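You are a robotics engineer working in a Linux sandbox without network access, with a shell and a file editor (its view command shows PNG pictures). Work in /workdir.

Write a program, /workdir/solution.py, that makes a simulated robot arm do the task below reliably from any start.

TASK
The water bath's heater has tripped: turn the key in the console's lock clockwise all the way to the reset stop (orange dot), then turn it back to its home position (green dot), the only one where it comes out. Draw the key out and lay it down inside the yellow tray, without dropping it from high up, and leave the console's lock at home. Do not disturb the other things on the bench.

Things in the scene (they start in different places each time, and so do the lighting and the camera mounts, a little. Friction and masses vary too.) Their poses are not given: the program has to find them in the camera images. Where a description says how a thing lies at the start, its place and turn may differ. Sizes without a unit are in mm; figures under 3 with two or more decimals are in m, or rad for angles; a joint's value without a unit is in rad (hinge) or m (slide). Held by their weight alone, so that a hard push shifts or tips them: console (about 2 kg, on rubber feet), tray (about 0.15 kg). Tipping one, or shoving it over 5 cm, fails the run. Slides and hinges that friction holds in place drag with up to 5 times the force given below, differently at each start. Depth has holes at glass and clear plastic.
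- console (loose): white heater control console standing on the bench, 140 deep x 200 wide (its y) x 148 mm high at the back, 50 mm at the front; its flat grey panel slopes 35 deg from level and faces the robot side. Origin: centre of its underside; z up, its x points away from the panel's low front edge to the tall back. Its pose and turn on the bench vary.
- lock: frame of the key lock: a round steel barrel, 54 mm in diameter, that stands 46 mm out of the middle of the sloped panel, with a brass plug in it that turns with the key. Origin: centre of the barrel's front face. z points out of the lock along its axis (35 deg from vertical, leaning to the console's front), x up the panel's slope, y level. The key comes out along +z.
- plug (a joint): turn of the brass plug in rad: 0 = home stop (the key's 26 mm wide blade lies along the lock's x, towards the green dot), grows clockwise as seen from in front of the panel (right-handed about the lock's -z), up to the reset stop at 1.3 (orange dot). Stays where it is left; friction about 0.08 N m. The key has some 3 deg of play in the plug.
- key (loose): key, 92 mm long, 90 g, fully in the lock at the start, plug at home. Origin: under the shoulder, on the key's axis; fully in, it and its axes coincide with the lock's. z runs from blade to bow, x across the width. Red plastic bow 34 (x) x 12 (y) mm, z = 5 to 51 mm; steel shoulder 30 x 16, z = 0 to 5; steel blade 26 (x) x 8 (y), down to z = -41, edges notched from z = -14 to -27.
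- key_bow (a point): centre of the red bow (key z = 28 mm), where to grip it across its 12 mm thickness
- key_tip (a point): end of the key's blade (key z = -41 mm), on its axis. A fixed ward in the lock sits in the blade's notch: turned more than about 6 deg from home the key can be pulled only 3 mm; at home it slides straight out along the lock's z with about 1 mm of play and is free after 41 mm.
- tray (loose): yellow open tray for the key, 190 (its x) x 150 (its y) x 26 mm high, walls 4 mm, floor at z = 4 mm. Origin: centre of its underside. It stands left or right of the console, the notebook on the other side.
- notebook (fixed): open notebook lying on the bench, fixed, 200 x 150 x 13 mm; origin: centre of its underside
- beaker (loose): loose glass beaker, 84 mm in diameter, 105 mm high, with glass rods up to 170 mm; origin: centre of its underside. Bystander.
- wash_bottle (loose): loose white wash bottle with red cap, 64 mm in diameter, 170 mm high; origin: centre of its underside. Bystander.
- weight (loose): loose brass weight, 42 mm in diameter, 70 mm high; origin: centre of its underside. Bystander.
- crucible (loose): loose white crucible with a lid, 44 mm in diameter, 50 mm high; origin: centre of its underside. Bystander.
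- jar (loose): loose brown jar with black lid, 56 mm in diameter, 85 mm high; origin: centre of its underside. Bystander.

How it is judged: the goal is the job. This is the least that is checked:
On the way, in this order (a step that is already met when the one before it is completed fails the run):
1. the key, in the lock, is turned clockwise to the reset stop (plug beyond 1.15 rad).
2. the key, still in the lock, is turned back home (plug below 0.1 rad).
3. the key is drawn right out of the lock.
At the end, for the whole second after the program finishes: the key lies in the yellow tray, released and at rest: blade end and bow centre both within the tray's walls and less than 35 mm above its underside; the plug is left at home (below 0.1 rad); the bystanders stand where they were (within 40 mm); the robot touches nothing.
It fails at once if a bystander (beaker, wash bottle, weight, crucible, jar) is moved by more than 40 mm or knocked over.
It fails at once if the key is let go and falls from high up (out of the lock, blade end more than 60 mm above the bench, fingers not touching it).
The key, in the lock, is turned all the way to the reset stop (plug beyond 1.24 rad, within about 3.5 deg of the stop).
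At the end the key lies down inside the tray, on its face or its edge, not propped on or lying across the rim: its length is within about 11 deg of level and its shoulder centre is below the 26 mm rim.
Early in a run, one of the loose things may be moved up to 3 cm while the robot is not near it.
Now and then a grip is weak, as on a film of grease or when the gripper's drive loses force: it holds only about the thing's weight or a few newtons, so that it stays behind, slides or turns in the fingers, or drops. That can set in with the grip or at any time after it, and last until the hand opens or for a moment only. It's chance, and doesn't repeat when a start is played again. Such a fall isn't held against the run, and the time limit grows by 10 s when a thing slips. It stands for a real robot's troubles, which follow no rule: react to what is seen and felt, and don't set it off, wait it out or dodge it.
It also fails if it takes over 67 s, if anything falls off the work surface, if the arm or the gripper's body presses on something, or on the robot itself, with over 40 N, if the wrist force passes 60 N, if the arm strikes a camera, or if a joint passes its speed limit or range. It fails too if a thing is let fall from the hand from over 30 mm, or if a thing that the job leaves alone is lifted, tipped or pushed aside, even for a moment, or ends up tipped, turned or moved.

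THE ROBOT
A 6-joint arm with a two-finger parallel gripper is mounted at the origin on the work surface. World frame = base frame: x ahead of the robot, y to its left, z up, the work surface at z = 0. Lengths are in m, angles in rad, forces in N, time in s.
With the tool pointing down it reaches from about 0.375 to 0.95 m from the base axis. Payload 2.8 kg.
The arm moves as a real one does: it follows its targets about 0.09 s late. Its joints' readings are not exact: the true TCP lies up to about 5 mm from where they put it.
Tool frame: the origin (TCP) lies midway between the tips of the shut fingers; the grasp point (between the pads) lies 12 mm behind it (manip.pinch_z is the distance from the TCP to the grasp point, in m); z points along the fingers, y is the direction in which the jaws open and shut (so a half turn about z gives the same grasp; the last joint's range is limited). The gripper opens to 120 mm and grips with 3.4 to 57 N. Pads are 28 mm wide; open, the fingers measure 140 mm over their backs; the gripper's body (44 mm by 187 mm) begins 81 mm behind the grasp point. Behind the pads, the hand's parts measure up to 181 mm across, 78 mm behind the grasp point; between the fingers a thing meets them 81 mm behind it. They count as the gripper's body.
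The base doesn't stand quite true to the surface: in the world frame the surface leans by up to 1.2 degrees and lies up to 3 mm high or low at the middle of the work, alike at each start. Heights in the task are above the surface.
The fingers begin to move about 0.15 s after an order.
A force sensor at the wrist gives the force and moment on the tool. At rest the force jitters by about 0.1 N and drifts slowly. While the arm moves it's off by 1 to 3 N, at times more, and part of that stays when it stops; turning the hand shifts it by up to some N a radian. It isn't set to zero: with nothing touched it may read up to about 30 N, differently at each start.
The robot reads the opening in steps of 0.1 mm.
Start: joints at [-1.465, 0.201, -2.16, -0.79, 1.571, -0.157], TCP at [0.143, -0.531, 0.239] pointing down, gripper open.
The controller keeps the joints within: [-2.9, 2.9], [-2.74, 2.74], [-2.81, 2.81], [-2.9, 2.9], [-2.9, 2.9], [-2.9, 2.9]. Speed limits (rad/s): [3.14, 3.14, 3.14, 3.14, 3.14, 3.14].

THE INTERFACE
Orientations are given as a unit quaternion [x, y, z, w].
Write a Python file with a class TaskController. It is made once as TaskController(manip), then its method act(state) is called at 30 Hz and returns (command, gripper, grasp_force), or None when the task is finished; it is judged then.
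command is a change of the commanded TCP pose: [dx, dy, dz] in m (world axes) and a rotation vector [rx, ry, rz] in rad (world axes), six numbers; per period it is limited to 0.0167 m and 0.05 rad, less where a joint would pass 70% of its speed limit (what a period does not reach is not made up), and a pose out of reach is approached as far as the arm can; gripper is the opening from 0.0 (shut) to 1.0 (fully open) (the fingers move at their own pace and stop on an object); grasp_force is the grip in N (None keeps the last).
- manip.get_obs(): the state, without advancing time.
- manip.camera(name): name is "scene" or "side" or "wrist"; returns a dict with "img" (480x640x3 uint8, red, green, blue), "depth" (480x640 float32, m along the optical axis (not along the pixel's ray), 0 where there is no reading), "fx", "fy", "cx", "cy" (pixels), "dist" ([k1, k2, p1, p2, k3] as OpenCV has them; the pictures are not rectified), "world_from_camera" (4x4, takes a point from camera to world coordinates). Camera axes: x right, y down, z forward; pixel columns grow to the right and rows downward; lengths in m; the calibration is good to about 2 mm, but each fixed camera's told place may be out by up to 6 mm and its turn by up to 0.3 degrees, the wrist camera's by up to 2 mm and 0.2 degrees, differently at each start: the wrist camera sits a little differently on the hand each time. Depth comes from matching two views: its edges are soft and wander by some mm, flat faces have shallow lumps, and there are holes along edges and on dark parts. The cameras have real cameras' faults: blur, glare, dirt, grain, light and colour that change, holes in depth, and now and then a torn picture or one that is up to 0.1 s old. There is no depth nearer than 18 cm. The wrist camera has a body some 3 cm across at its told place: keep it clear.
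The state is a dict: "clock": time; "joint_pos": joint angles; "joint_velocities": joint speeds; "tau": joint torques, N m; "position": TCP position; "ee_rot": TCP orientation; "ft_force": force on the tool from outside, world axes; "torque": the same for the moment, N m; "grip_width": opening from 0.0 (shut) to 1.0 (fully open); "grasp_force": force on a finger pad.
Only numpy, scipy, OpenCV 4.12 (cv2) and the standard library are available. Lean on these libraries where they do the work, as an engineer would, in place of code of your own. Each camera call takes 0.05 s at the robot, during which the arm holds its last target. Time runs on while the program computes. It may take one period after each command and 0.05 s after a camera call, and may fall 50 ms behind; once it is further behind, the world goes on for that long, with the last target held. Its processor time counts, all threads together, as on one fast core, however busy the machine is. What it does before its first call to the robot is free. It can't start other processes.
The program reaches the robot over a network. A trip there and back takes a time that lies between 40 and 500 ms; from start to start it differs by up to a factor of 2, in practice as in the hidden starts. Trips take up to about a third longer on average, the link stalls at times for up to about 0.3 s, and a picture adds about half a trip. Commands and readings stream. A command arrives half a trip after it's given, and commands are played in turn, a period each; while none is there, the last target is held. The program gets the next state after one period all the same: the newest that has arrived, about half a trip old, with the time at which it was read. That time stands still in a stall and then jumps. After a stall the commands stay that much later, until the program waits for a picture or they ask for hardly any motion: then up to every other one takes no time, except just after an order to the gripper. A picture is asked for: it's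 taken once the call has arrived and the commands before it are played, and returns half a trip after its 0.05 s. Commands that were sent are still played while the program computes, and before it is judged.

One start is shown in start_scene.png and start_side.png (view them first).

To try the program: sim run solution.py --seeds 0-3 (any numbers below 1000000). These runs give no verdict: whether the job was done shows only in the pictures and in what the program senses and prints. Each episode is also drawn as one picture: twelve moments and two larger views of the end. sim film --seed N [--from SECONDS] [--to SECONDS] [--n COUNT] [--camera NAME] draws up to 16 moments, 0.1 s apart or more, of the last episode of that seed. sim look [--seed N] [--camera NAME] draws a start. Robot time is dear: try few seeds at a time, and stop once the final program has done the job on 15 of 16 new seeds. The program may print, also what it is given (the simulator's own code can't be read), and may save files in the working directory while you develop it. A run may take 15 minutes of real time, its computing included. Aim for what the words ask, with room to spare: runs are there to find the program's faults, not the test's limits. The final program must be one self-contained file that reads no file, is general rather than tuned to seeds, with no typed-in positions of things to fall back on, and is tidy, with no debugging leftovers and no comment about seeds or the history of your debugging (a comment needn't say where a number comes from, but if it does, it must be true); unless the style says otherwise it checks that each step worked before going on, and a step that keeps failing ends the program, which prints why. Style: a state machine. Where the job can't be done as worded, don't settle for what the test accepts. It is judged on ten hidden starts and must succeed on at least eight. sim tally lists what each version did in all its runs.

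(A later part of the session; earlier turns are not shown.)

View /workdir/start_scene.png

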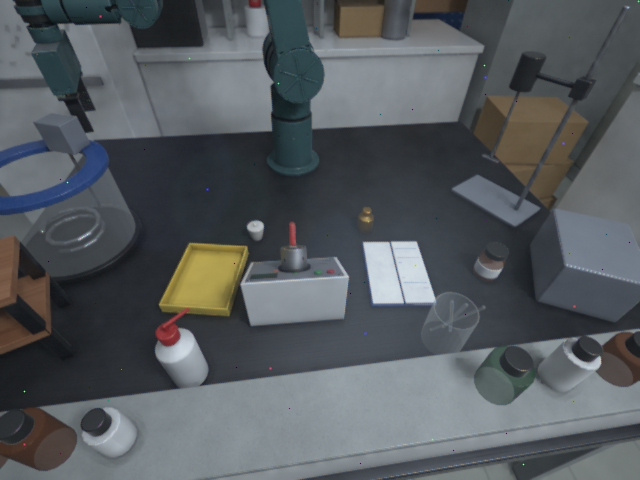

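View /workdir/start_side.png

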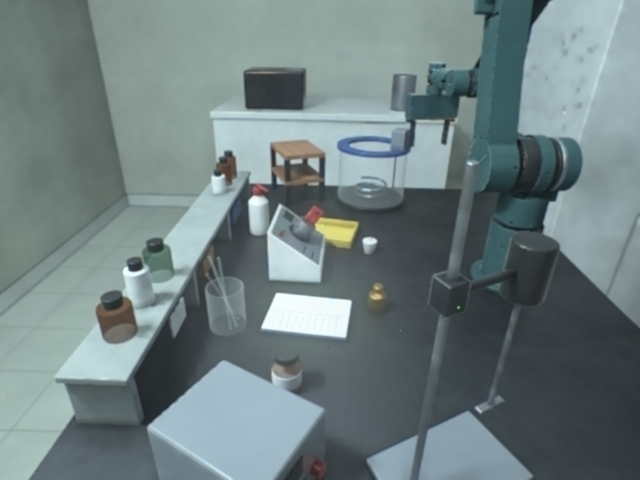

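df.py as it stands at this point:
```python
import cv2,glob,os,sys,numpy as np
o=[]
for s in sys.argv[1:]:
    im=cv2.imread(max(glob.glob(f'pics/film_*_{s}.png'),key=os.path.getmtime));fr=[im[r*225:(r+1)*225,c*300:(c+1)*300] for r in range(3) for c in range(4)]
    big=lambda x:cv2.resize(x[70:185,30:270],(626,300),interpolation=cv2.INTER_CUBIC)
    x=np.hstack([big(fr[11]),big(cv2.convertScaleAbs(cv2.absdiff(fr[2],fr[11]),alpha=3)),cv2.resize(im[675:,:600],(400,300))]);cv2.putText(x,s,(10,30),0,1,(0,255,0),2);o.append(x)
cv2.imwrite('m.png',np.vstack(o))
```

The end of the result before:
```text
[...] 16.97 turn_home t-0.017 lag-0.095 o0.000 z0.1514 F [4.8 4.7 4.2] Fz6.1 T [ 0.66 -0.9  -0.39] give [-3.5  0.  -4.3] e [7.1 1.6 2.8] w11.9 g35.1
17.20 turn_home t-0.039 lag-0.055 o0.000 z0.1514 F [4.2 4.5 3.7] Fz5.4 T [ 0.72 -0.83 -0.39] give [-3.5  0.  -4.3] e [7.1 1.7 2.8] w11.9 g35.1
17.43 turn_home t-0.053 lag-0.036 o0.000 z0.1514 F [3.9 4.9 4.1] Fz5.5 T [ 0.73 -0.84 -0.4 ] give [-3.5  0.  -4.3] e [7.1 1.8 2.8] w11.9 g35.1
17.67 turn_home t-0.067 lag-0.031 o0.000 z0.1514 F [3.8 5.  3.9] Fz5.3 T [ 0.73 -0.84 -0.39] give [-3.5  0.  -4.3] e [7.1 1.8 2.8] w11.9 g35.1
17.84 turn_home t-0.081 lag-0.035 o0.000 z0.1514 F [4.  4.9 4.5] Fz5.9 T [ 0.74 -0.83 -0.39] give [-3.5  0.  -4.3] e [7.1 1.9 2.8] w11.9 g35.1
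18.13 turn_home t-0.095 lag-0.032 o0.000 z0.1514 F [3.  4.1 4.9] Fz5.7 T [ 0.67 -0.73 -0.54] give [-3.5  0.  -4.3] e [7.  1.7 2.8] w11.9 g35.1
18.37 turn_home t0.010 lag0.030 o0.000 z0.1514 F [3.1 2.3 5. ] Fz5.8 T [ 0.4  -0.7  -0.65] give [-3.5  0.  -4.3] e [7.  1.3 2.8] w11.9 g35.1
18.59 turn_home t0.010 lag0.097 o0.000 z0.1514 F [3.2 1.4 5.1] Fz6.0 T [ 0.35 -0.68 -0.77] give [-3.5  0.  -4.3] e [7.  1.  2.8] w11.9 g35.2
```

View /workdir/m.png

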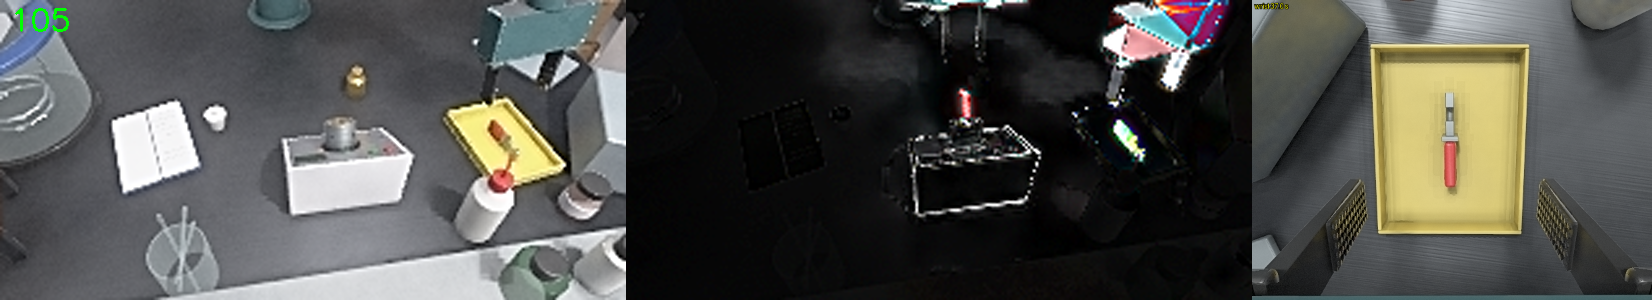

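```bash
cd /workdir; md5sum solution.py; sim run solution.py --seeds 200-205 | grep -vE "s  (survey|look_at_lock|grip_to_turn|turn_to_reset|turn_home|check_tray|grip_to_draw|draw|carry|lay_down)$|drawn|printed"; python3 df.py 200 201 202 203 204 205
```

View /workdir/m.png

```text
fda9b7b8a9a11c3171a8df25e20d4672  solution.py
seed 200: ran (36.66 s, 0.05 s of it while the program computed)
  peaks (forces smoothed over 0.04 s; joint_speed as a share of its limit): {'wrist_N': 14.68, 'joint_speed': 0.51}
     13.3 s  stop felt with the hand turned to 1.39 rad
     17.6 s  stop felt with the hand turned to -0.09 rad
     35.3 s  done: the lock is reset and at home, and the key lies in the tray
seed 201: ran (35.98 s, 0.08 s of it while the program computed)
  peaks (forces smoothed over 0.04 s; joint_speed as a share of its limit): {'wrist_N': 9.34, 'joint_speed': 0.49}
     13.3 s  stop felt with the hand turned to 1.39 rad
     17.5 s  stop felt with the hand turned to -0.09 rad
     34.6 s  done: the lock is reset and at home, and the key lies in the tray
seed 202: ran (36.79 s, 0.07 s of it while the program computed)
  peaks (forces smoothed over 0.04 s; joint_speed as a share of its limit): {'wrist_N': 9.52, 'joint_speed': 0.52}
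      9.5 s  the grip is poor
     14.7 s  stop felt with the hand turned to 1.39 rad
     18.6 s  stop felt with the hand turned to -0.07 rad
     35.4 s  done: the lock is reset and at home, and the key lies in the tray
seed 203: ran (36.33 s)
  peaks (forces smoothed over 0.04 s; joint_speed as a share of its limit): {'wrist_N': 13.5, 'joint_speed': 0.51}
     13.1 s  stop felt with the hand turned to 1.37 rad
     17.4 s  stop felt with the hand turned to -0.09 rad
     35.0 s  done: the lock is reset and at home, and the key lies in the tray
seed 204: ran (35.89 s)
  peaks (forces smoothed over 0.04 s; joint_speed as a share of its limit): {'wrist_N': 9.6, 'joint_speed': 0.52}
     13.2 s  stop felt with the hand turned to 1.38 rad
     17.5 s  stop felt with the hand turned to -0.09 rad
     34.5 s  done: the lock is reset and at home, and the key lies in the tray
seed 205: ran (38.36 s)
  peaks (forces smoothed over 0.04 s; joint_speed as a share of its limit): {'wrist_N': 9.61, 'joint_speed': 0.53}
     13.4 s  stop felt with the hand turned to 1.40 rad
     13.5 s  the grip gave way
     13.5 s  renew_grip
     19.5 s  stop felt with the hand turned to -0.08 rad
     36.9 s  done: the lock is reset and at home, and the key lies in the tray
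6 run
```

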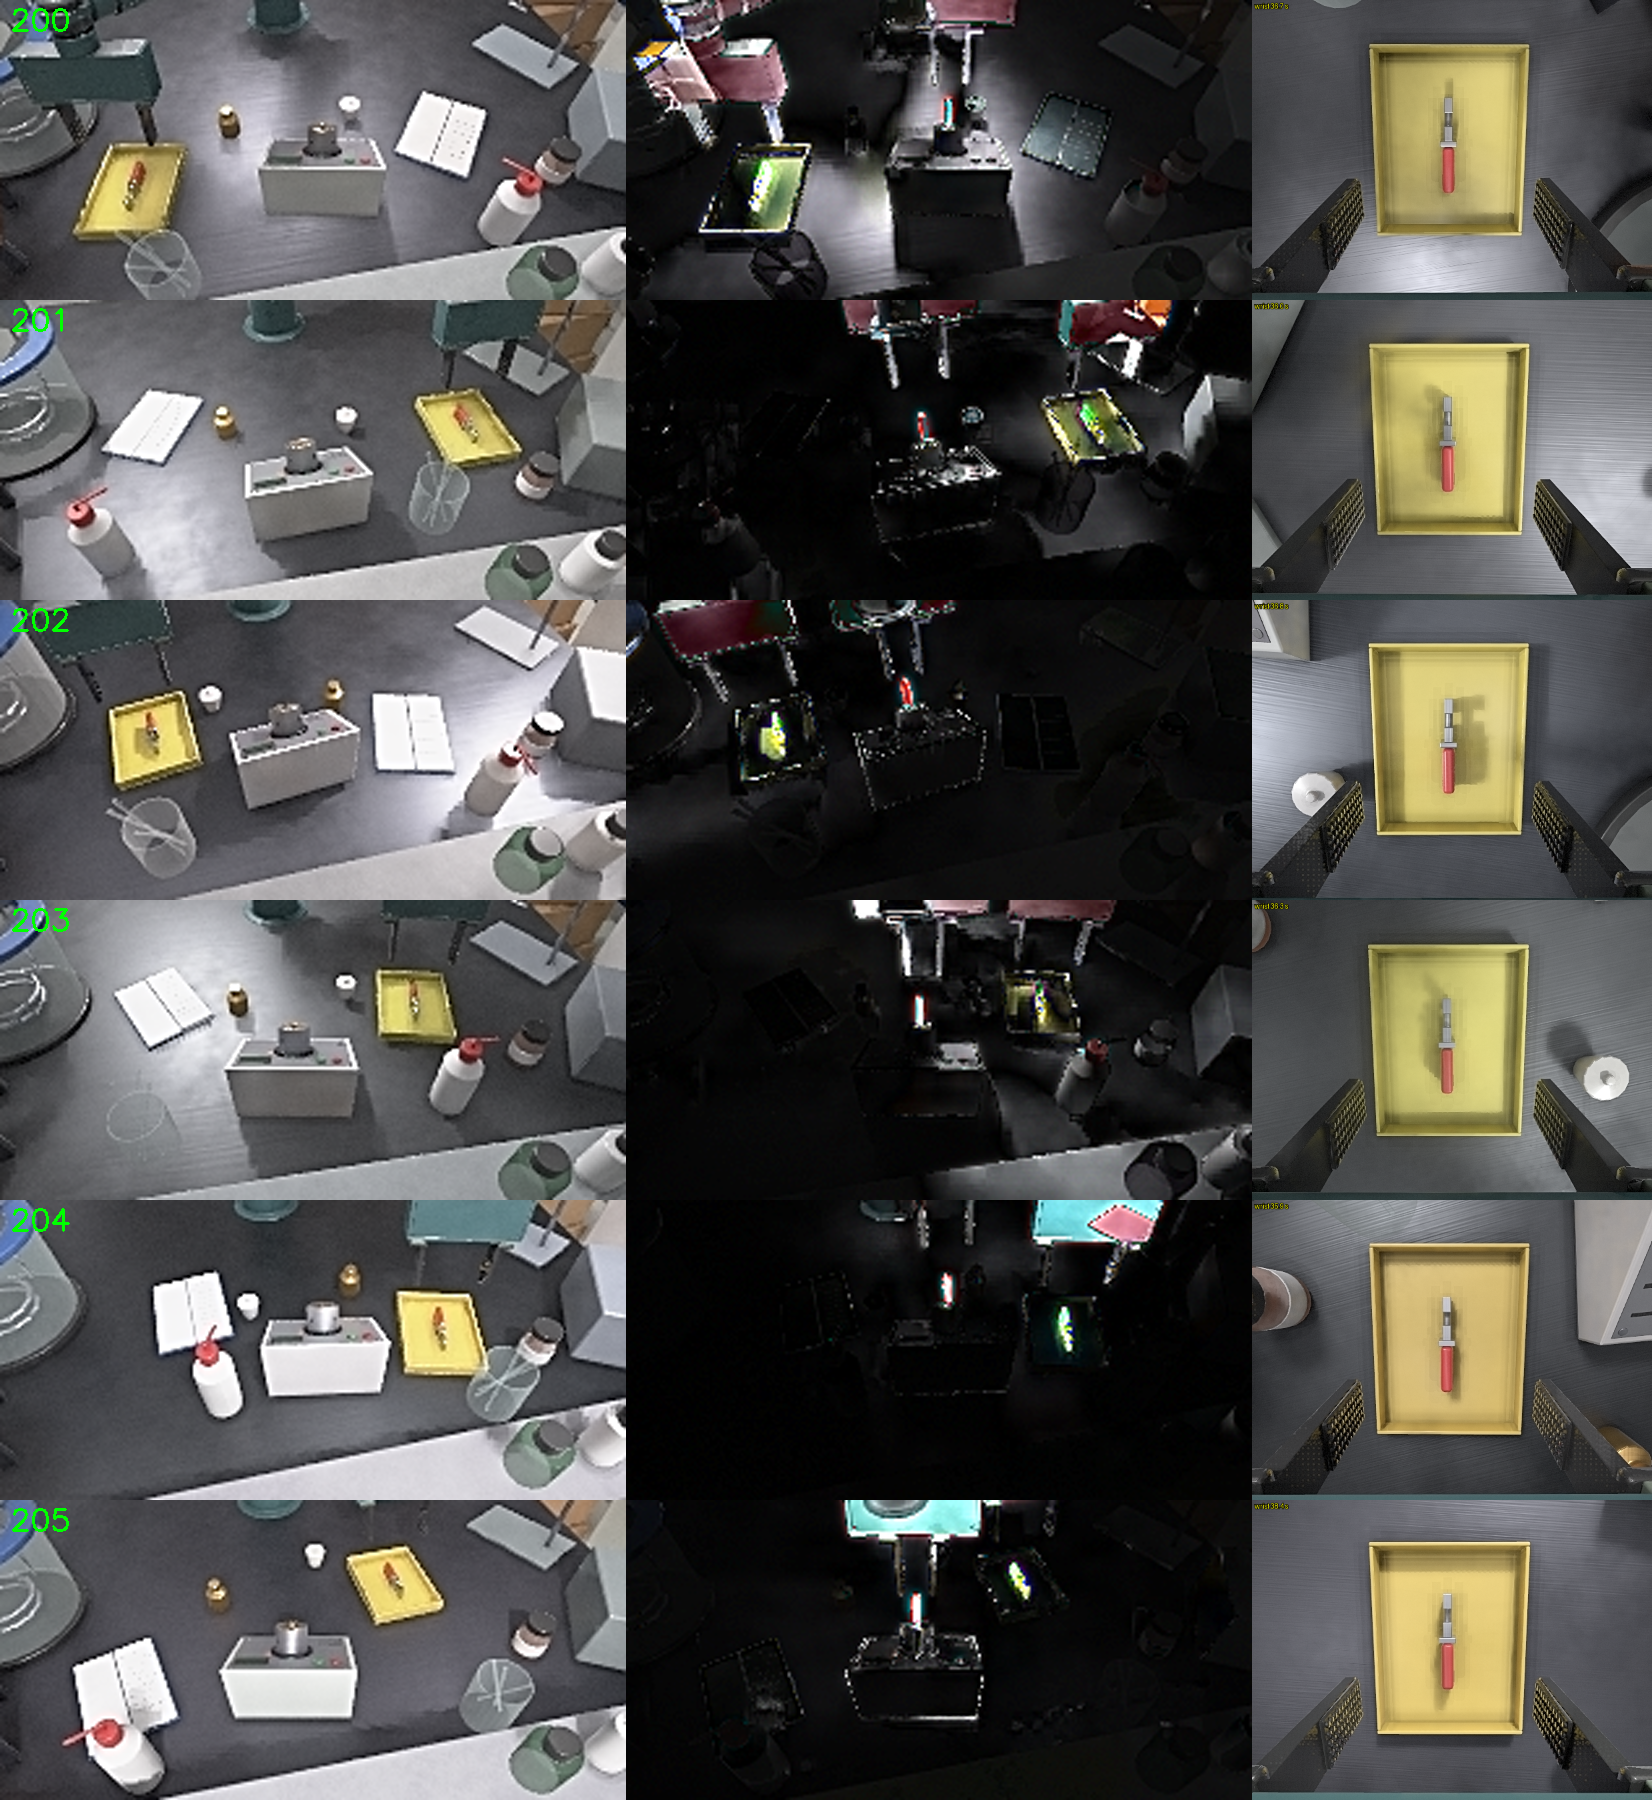

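```bash
cd /workdir; for r in 206-210 211-215; do sim run solution.py --seeds $r | grep -vE "s  (survey|look_at_lock|grip_to_turn|turn_to_reset|turn_home|check_tray|grip_to_draw|draw|carry|lay_down)$|drawn|printed"; done; python3 df.py 206 207 208 209 210; cp m.png m2.png; python3 df.py 211 212 213 214 215
```

View /workdir/m2.png

View /workdir/m.png

```text
seed 206: ran (36.14 s, 0.11 s of it while the program computed)
  peaks (forces smoothed over 0.04 s; joint_speed as a share of its limit): {'wrist_N': 9.62, 'joint_speed': 0.51}
     13.5 s  stop felt with the hand turned to 1.37 rad
     17.5 s  stop felt with the hand turned to -0.07 rad
     34.8 s  done: the lock is reset and at home, and the key lies in the tray
seed 207: ran (37.38 s, 0.12 s of it while the program computed)
  peaks (forces smoothed over 0.04 s; joint_speed as a share of its limit): {'wrist_N': 5.45, 'joint_speed': 0.46}
      9.4 s  no key is seen in the lock
     16.0 s  no key is seen in the lock
     22.7 s  no key is seen in the lock
     29.2 s  no key is seen in the lock
     36.0 s  no key is seen in the lock
     36.0 s  giving up: survey keeps failing
seed 208: ran (41.94 s, 0.09 s of it while the program computed)
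  peaks (forces smoothed over 0.04 s; joint_speed as a share of its limit): {'wrist_N': 19.58, 'joint_speed': 0.5}
     10.1 s  the grip is poor
     15.2 s  stop felt with the hand turned to 1.37 rad
     19.3 s  stop felt with the hand turned to -0.08 rad
     32.0 s  the key has shifted in the fingers
     40.6 s  done: the lock is reset and at home, and the key lies in the tray
seed 209: ran (48.58 s)
  peaks (forces smoothed over 0.04 s; joint_speed as a share of its limit): {'wrist_N': 20.58, 'joint_speed': 0.52}
     13.5 s  stop felt with the hand turned to 1.39 rad
     17.9 s  stop felt with the hand turned to -0.09 rad
     25.5 s  the key did not come along
     26.9 s  let_go_in_lock
     47.2 s  done: the lock is reset and at home, and the key lies in the tray
seed 210: ran (37.42 s)
  peaks (forces smoothed over 0.04 s; joint_speed as a share of its limit): {'wrist_N': 7.62, 'joint_speed': 0.51}
     13.8 s  stop felt with the hand turned to 1.38 rad
     18.0 s  stop felt with the hand turned to -0.09 rad
     36.0 s  done: the lock is reset and at home, and the key lies in the tray
5 run
seed 211: ran (57.15 s)
  peaks (forces smoothed over 0.04 s; joint_speed as a share of its limit): {'wrist_N': 17.24, 'joint_speed': 0.51}
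     12.3 s  the key binds
     12.3 s  let_go_in_lock
     24.8 s  stop felt with the hand turned to 1.40 rad
     25.3 s  the key binds
     25.3 s  let_go_in_lock
     38.9 s  stop felt with the hand turned to -0.08 rad
     55.8 s  done: the lock is reset and at home, and the key lies in the tray
seed 212: ran (35.96 s)
  peaks (forces smoothed over 0.04 s; joint_speed as a share of its limit): {'wrist_N': 13.84, 'joint_speed': 0.49}
     12.8 s  stop felt with the hand turned to 1.38 rad
     17.0 s  stop felt with the hand turned to -0.08 rad
     34.6 s  done: the lock is reset and at home, and the key lies in the tray
seed 213: ran (36.99 s)
  peaks (forces smoothed over 0.04 s; joint_speed as a share of its limit): {'wrist_N': 11.41, 'joint_speed': 0.51}
     13.9 s  stop felt with the hand turned to 1.38 rad
     17.9 s  stop felt with the hand turned to -0.08 rad
     35.6 s  done: the lock is reset and at home, and the key lies in the tray
seed 214: ran (35.23 s)
  peaks (forces smoothed over 0.04 s; joint_speed as a share of its limit): {'wrist_N': 11.75, 'joint_speed': 0.5}
     13.0 s  stop felt with the hand turned to 1.38 rad
     17.2 s  stop felt with the hand turned to -0.09 rad
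     33.9 s  done: the lock is reset and at home, and the key lies in the tray
seed 215: ran (37.09 s, 0.06 s of it while the program computed)
  peaks (forces smoothed over 0.04 s; joint_speed as a share of its limit): {'wrist_N': 7.71, 'joint_speed': 0.45}
     13.9 s  stop felt with the hand turned to 1.38 rad
     18.1 s  stop felt with the hand turned to -0.09 rad
     35.7 s  done: the lock is reset and at home, and the key lies in the tray
5 run
```

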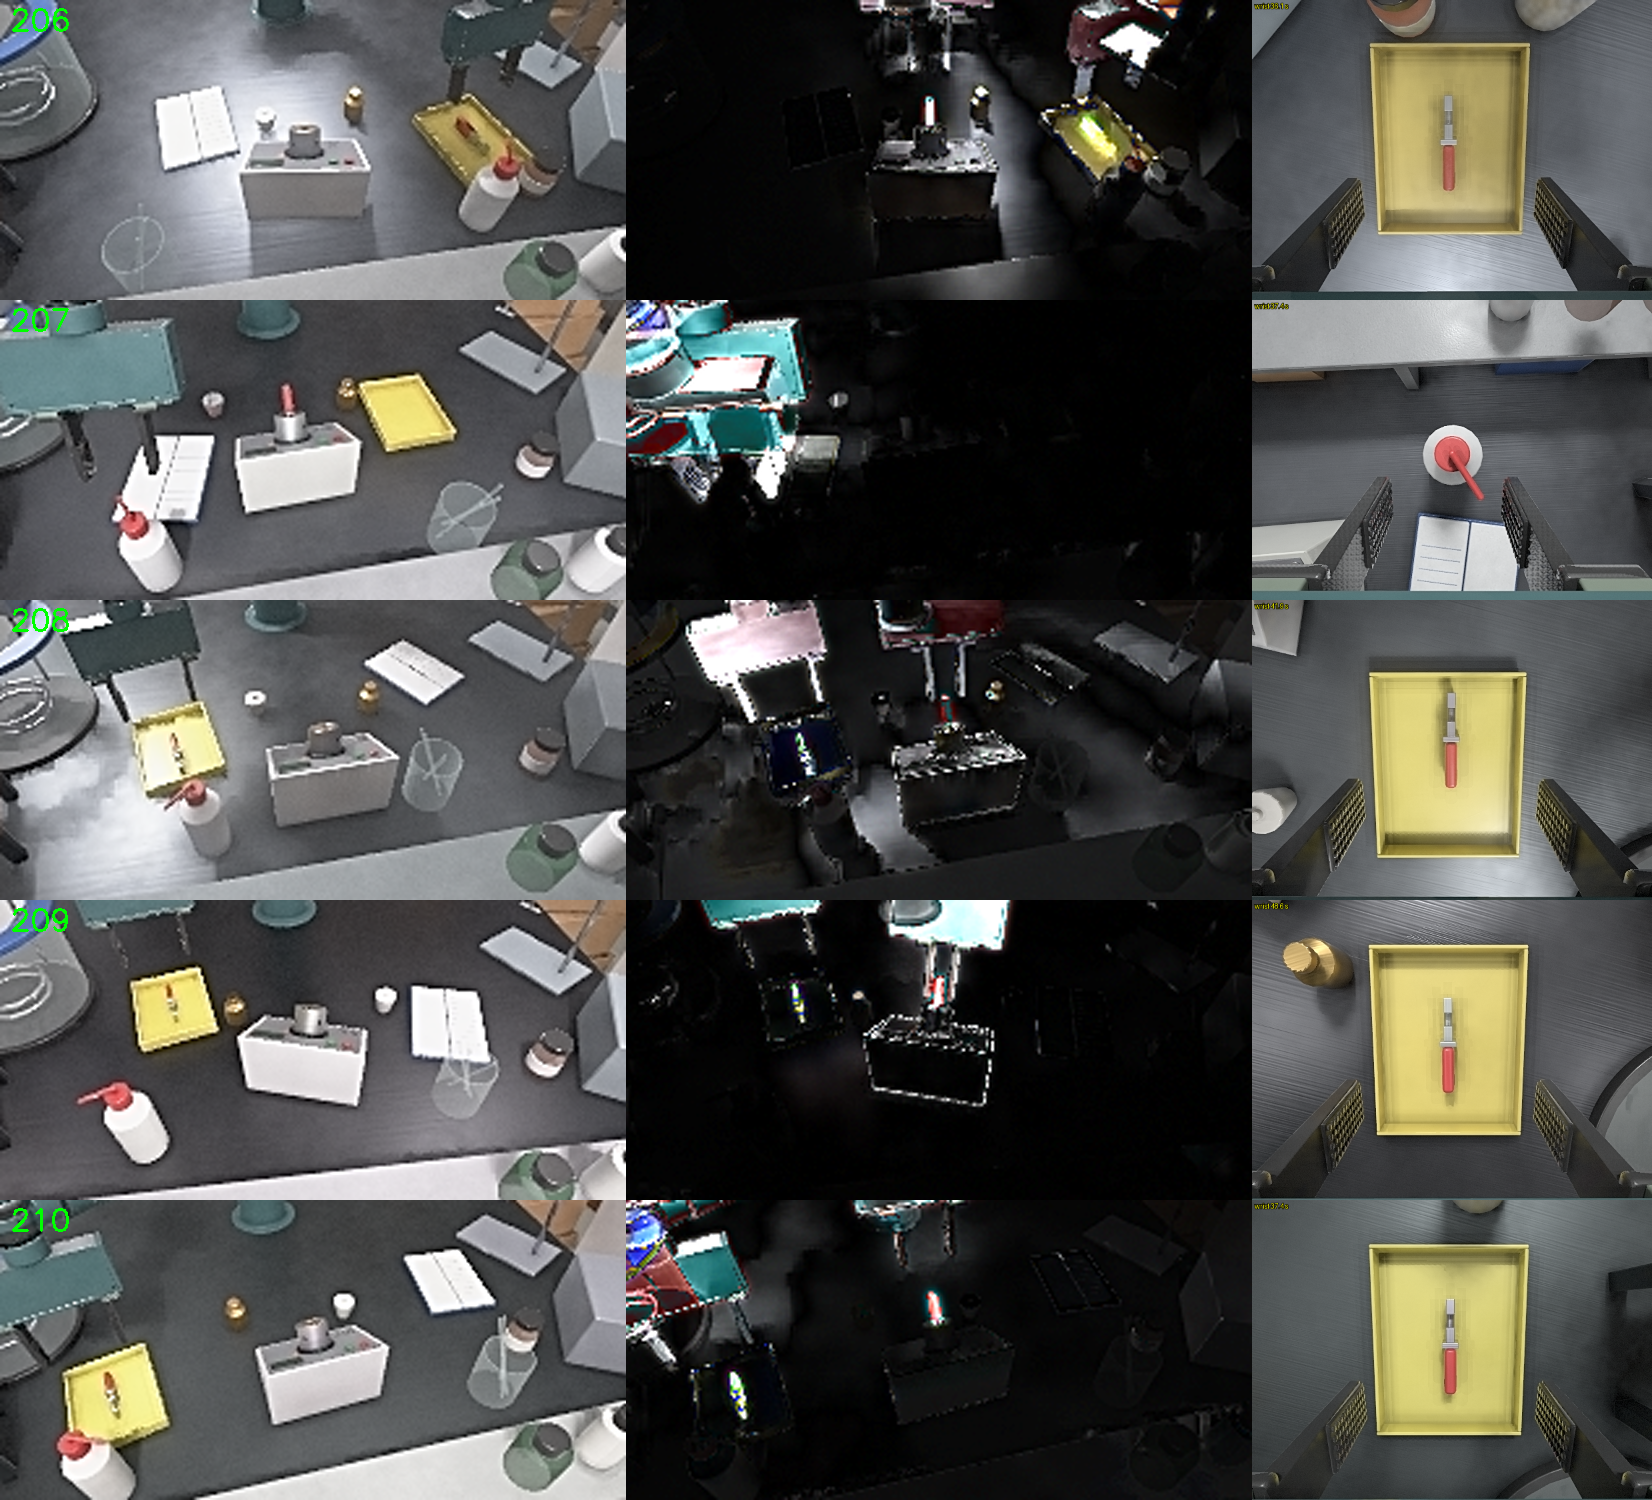

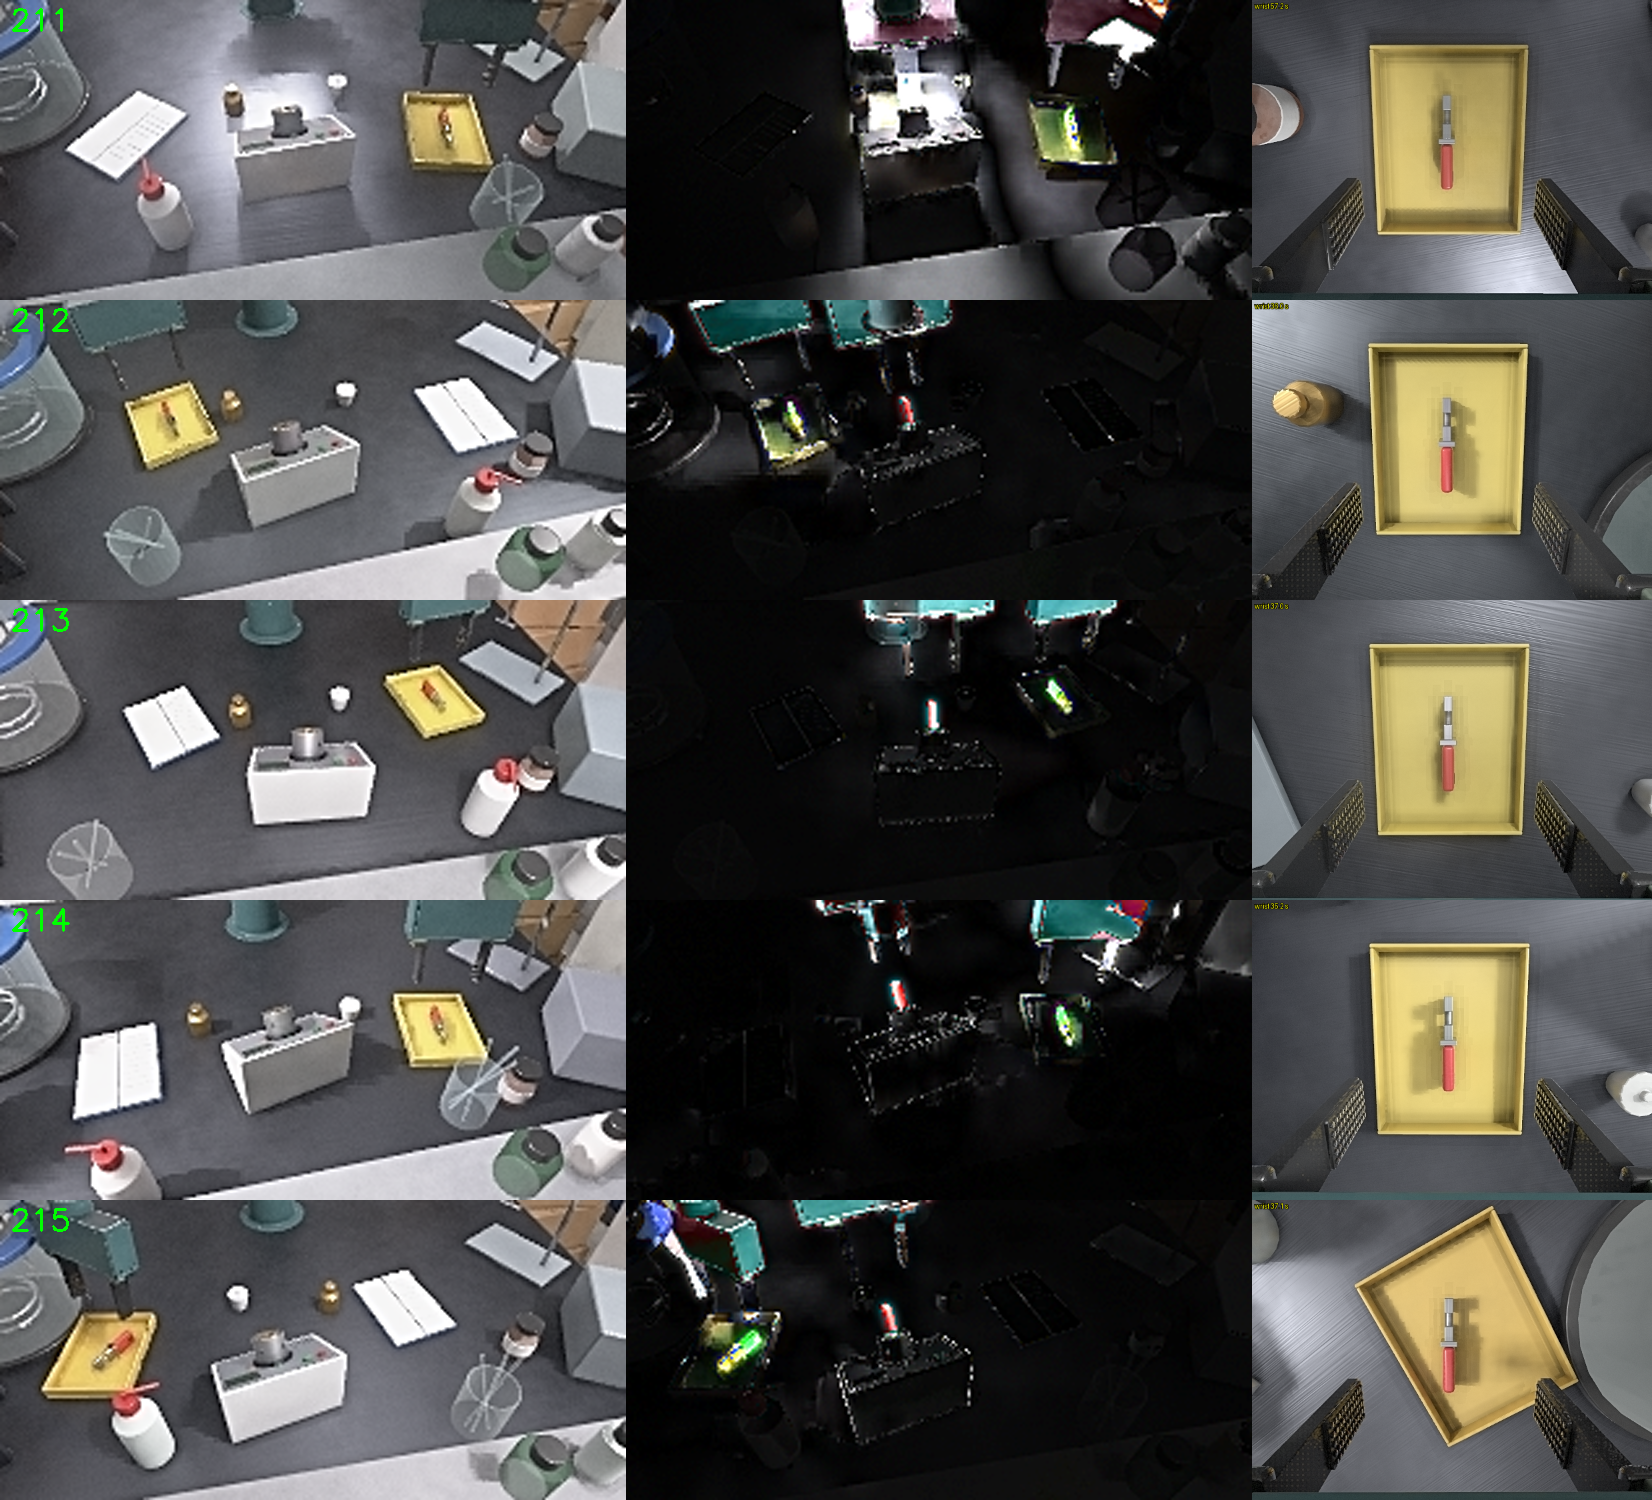

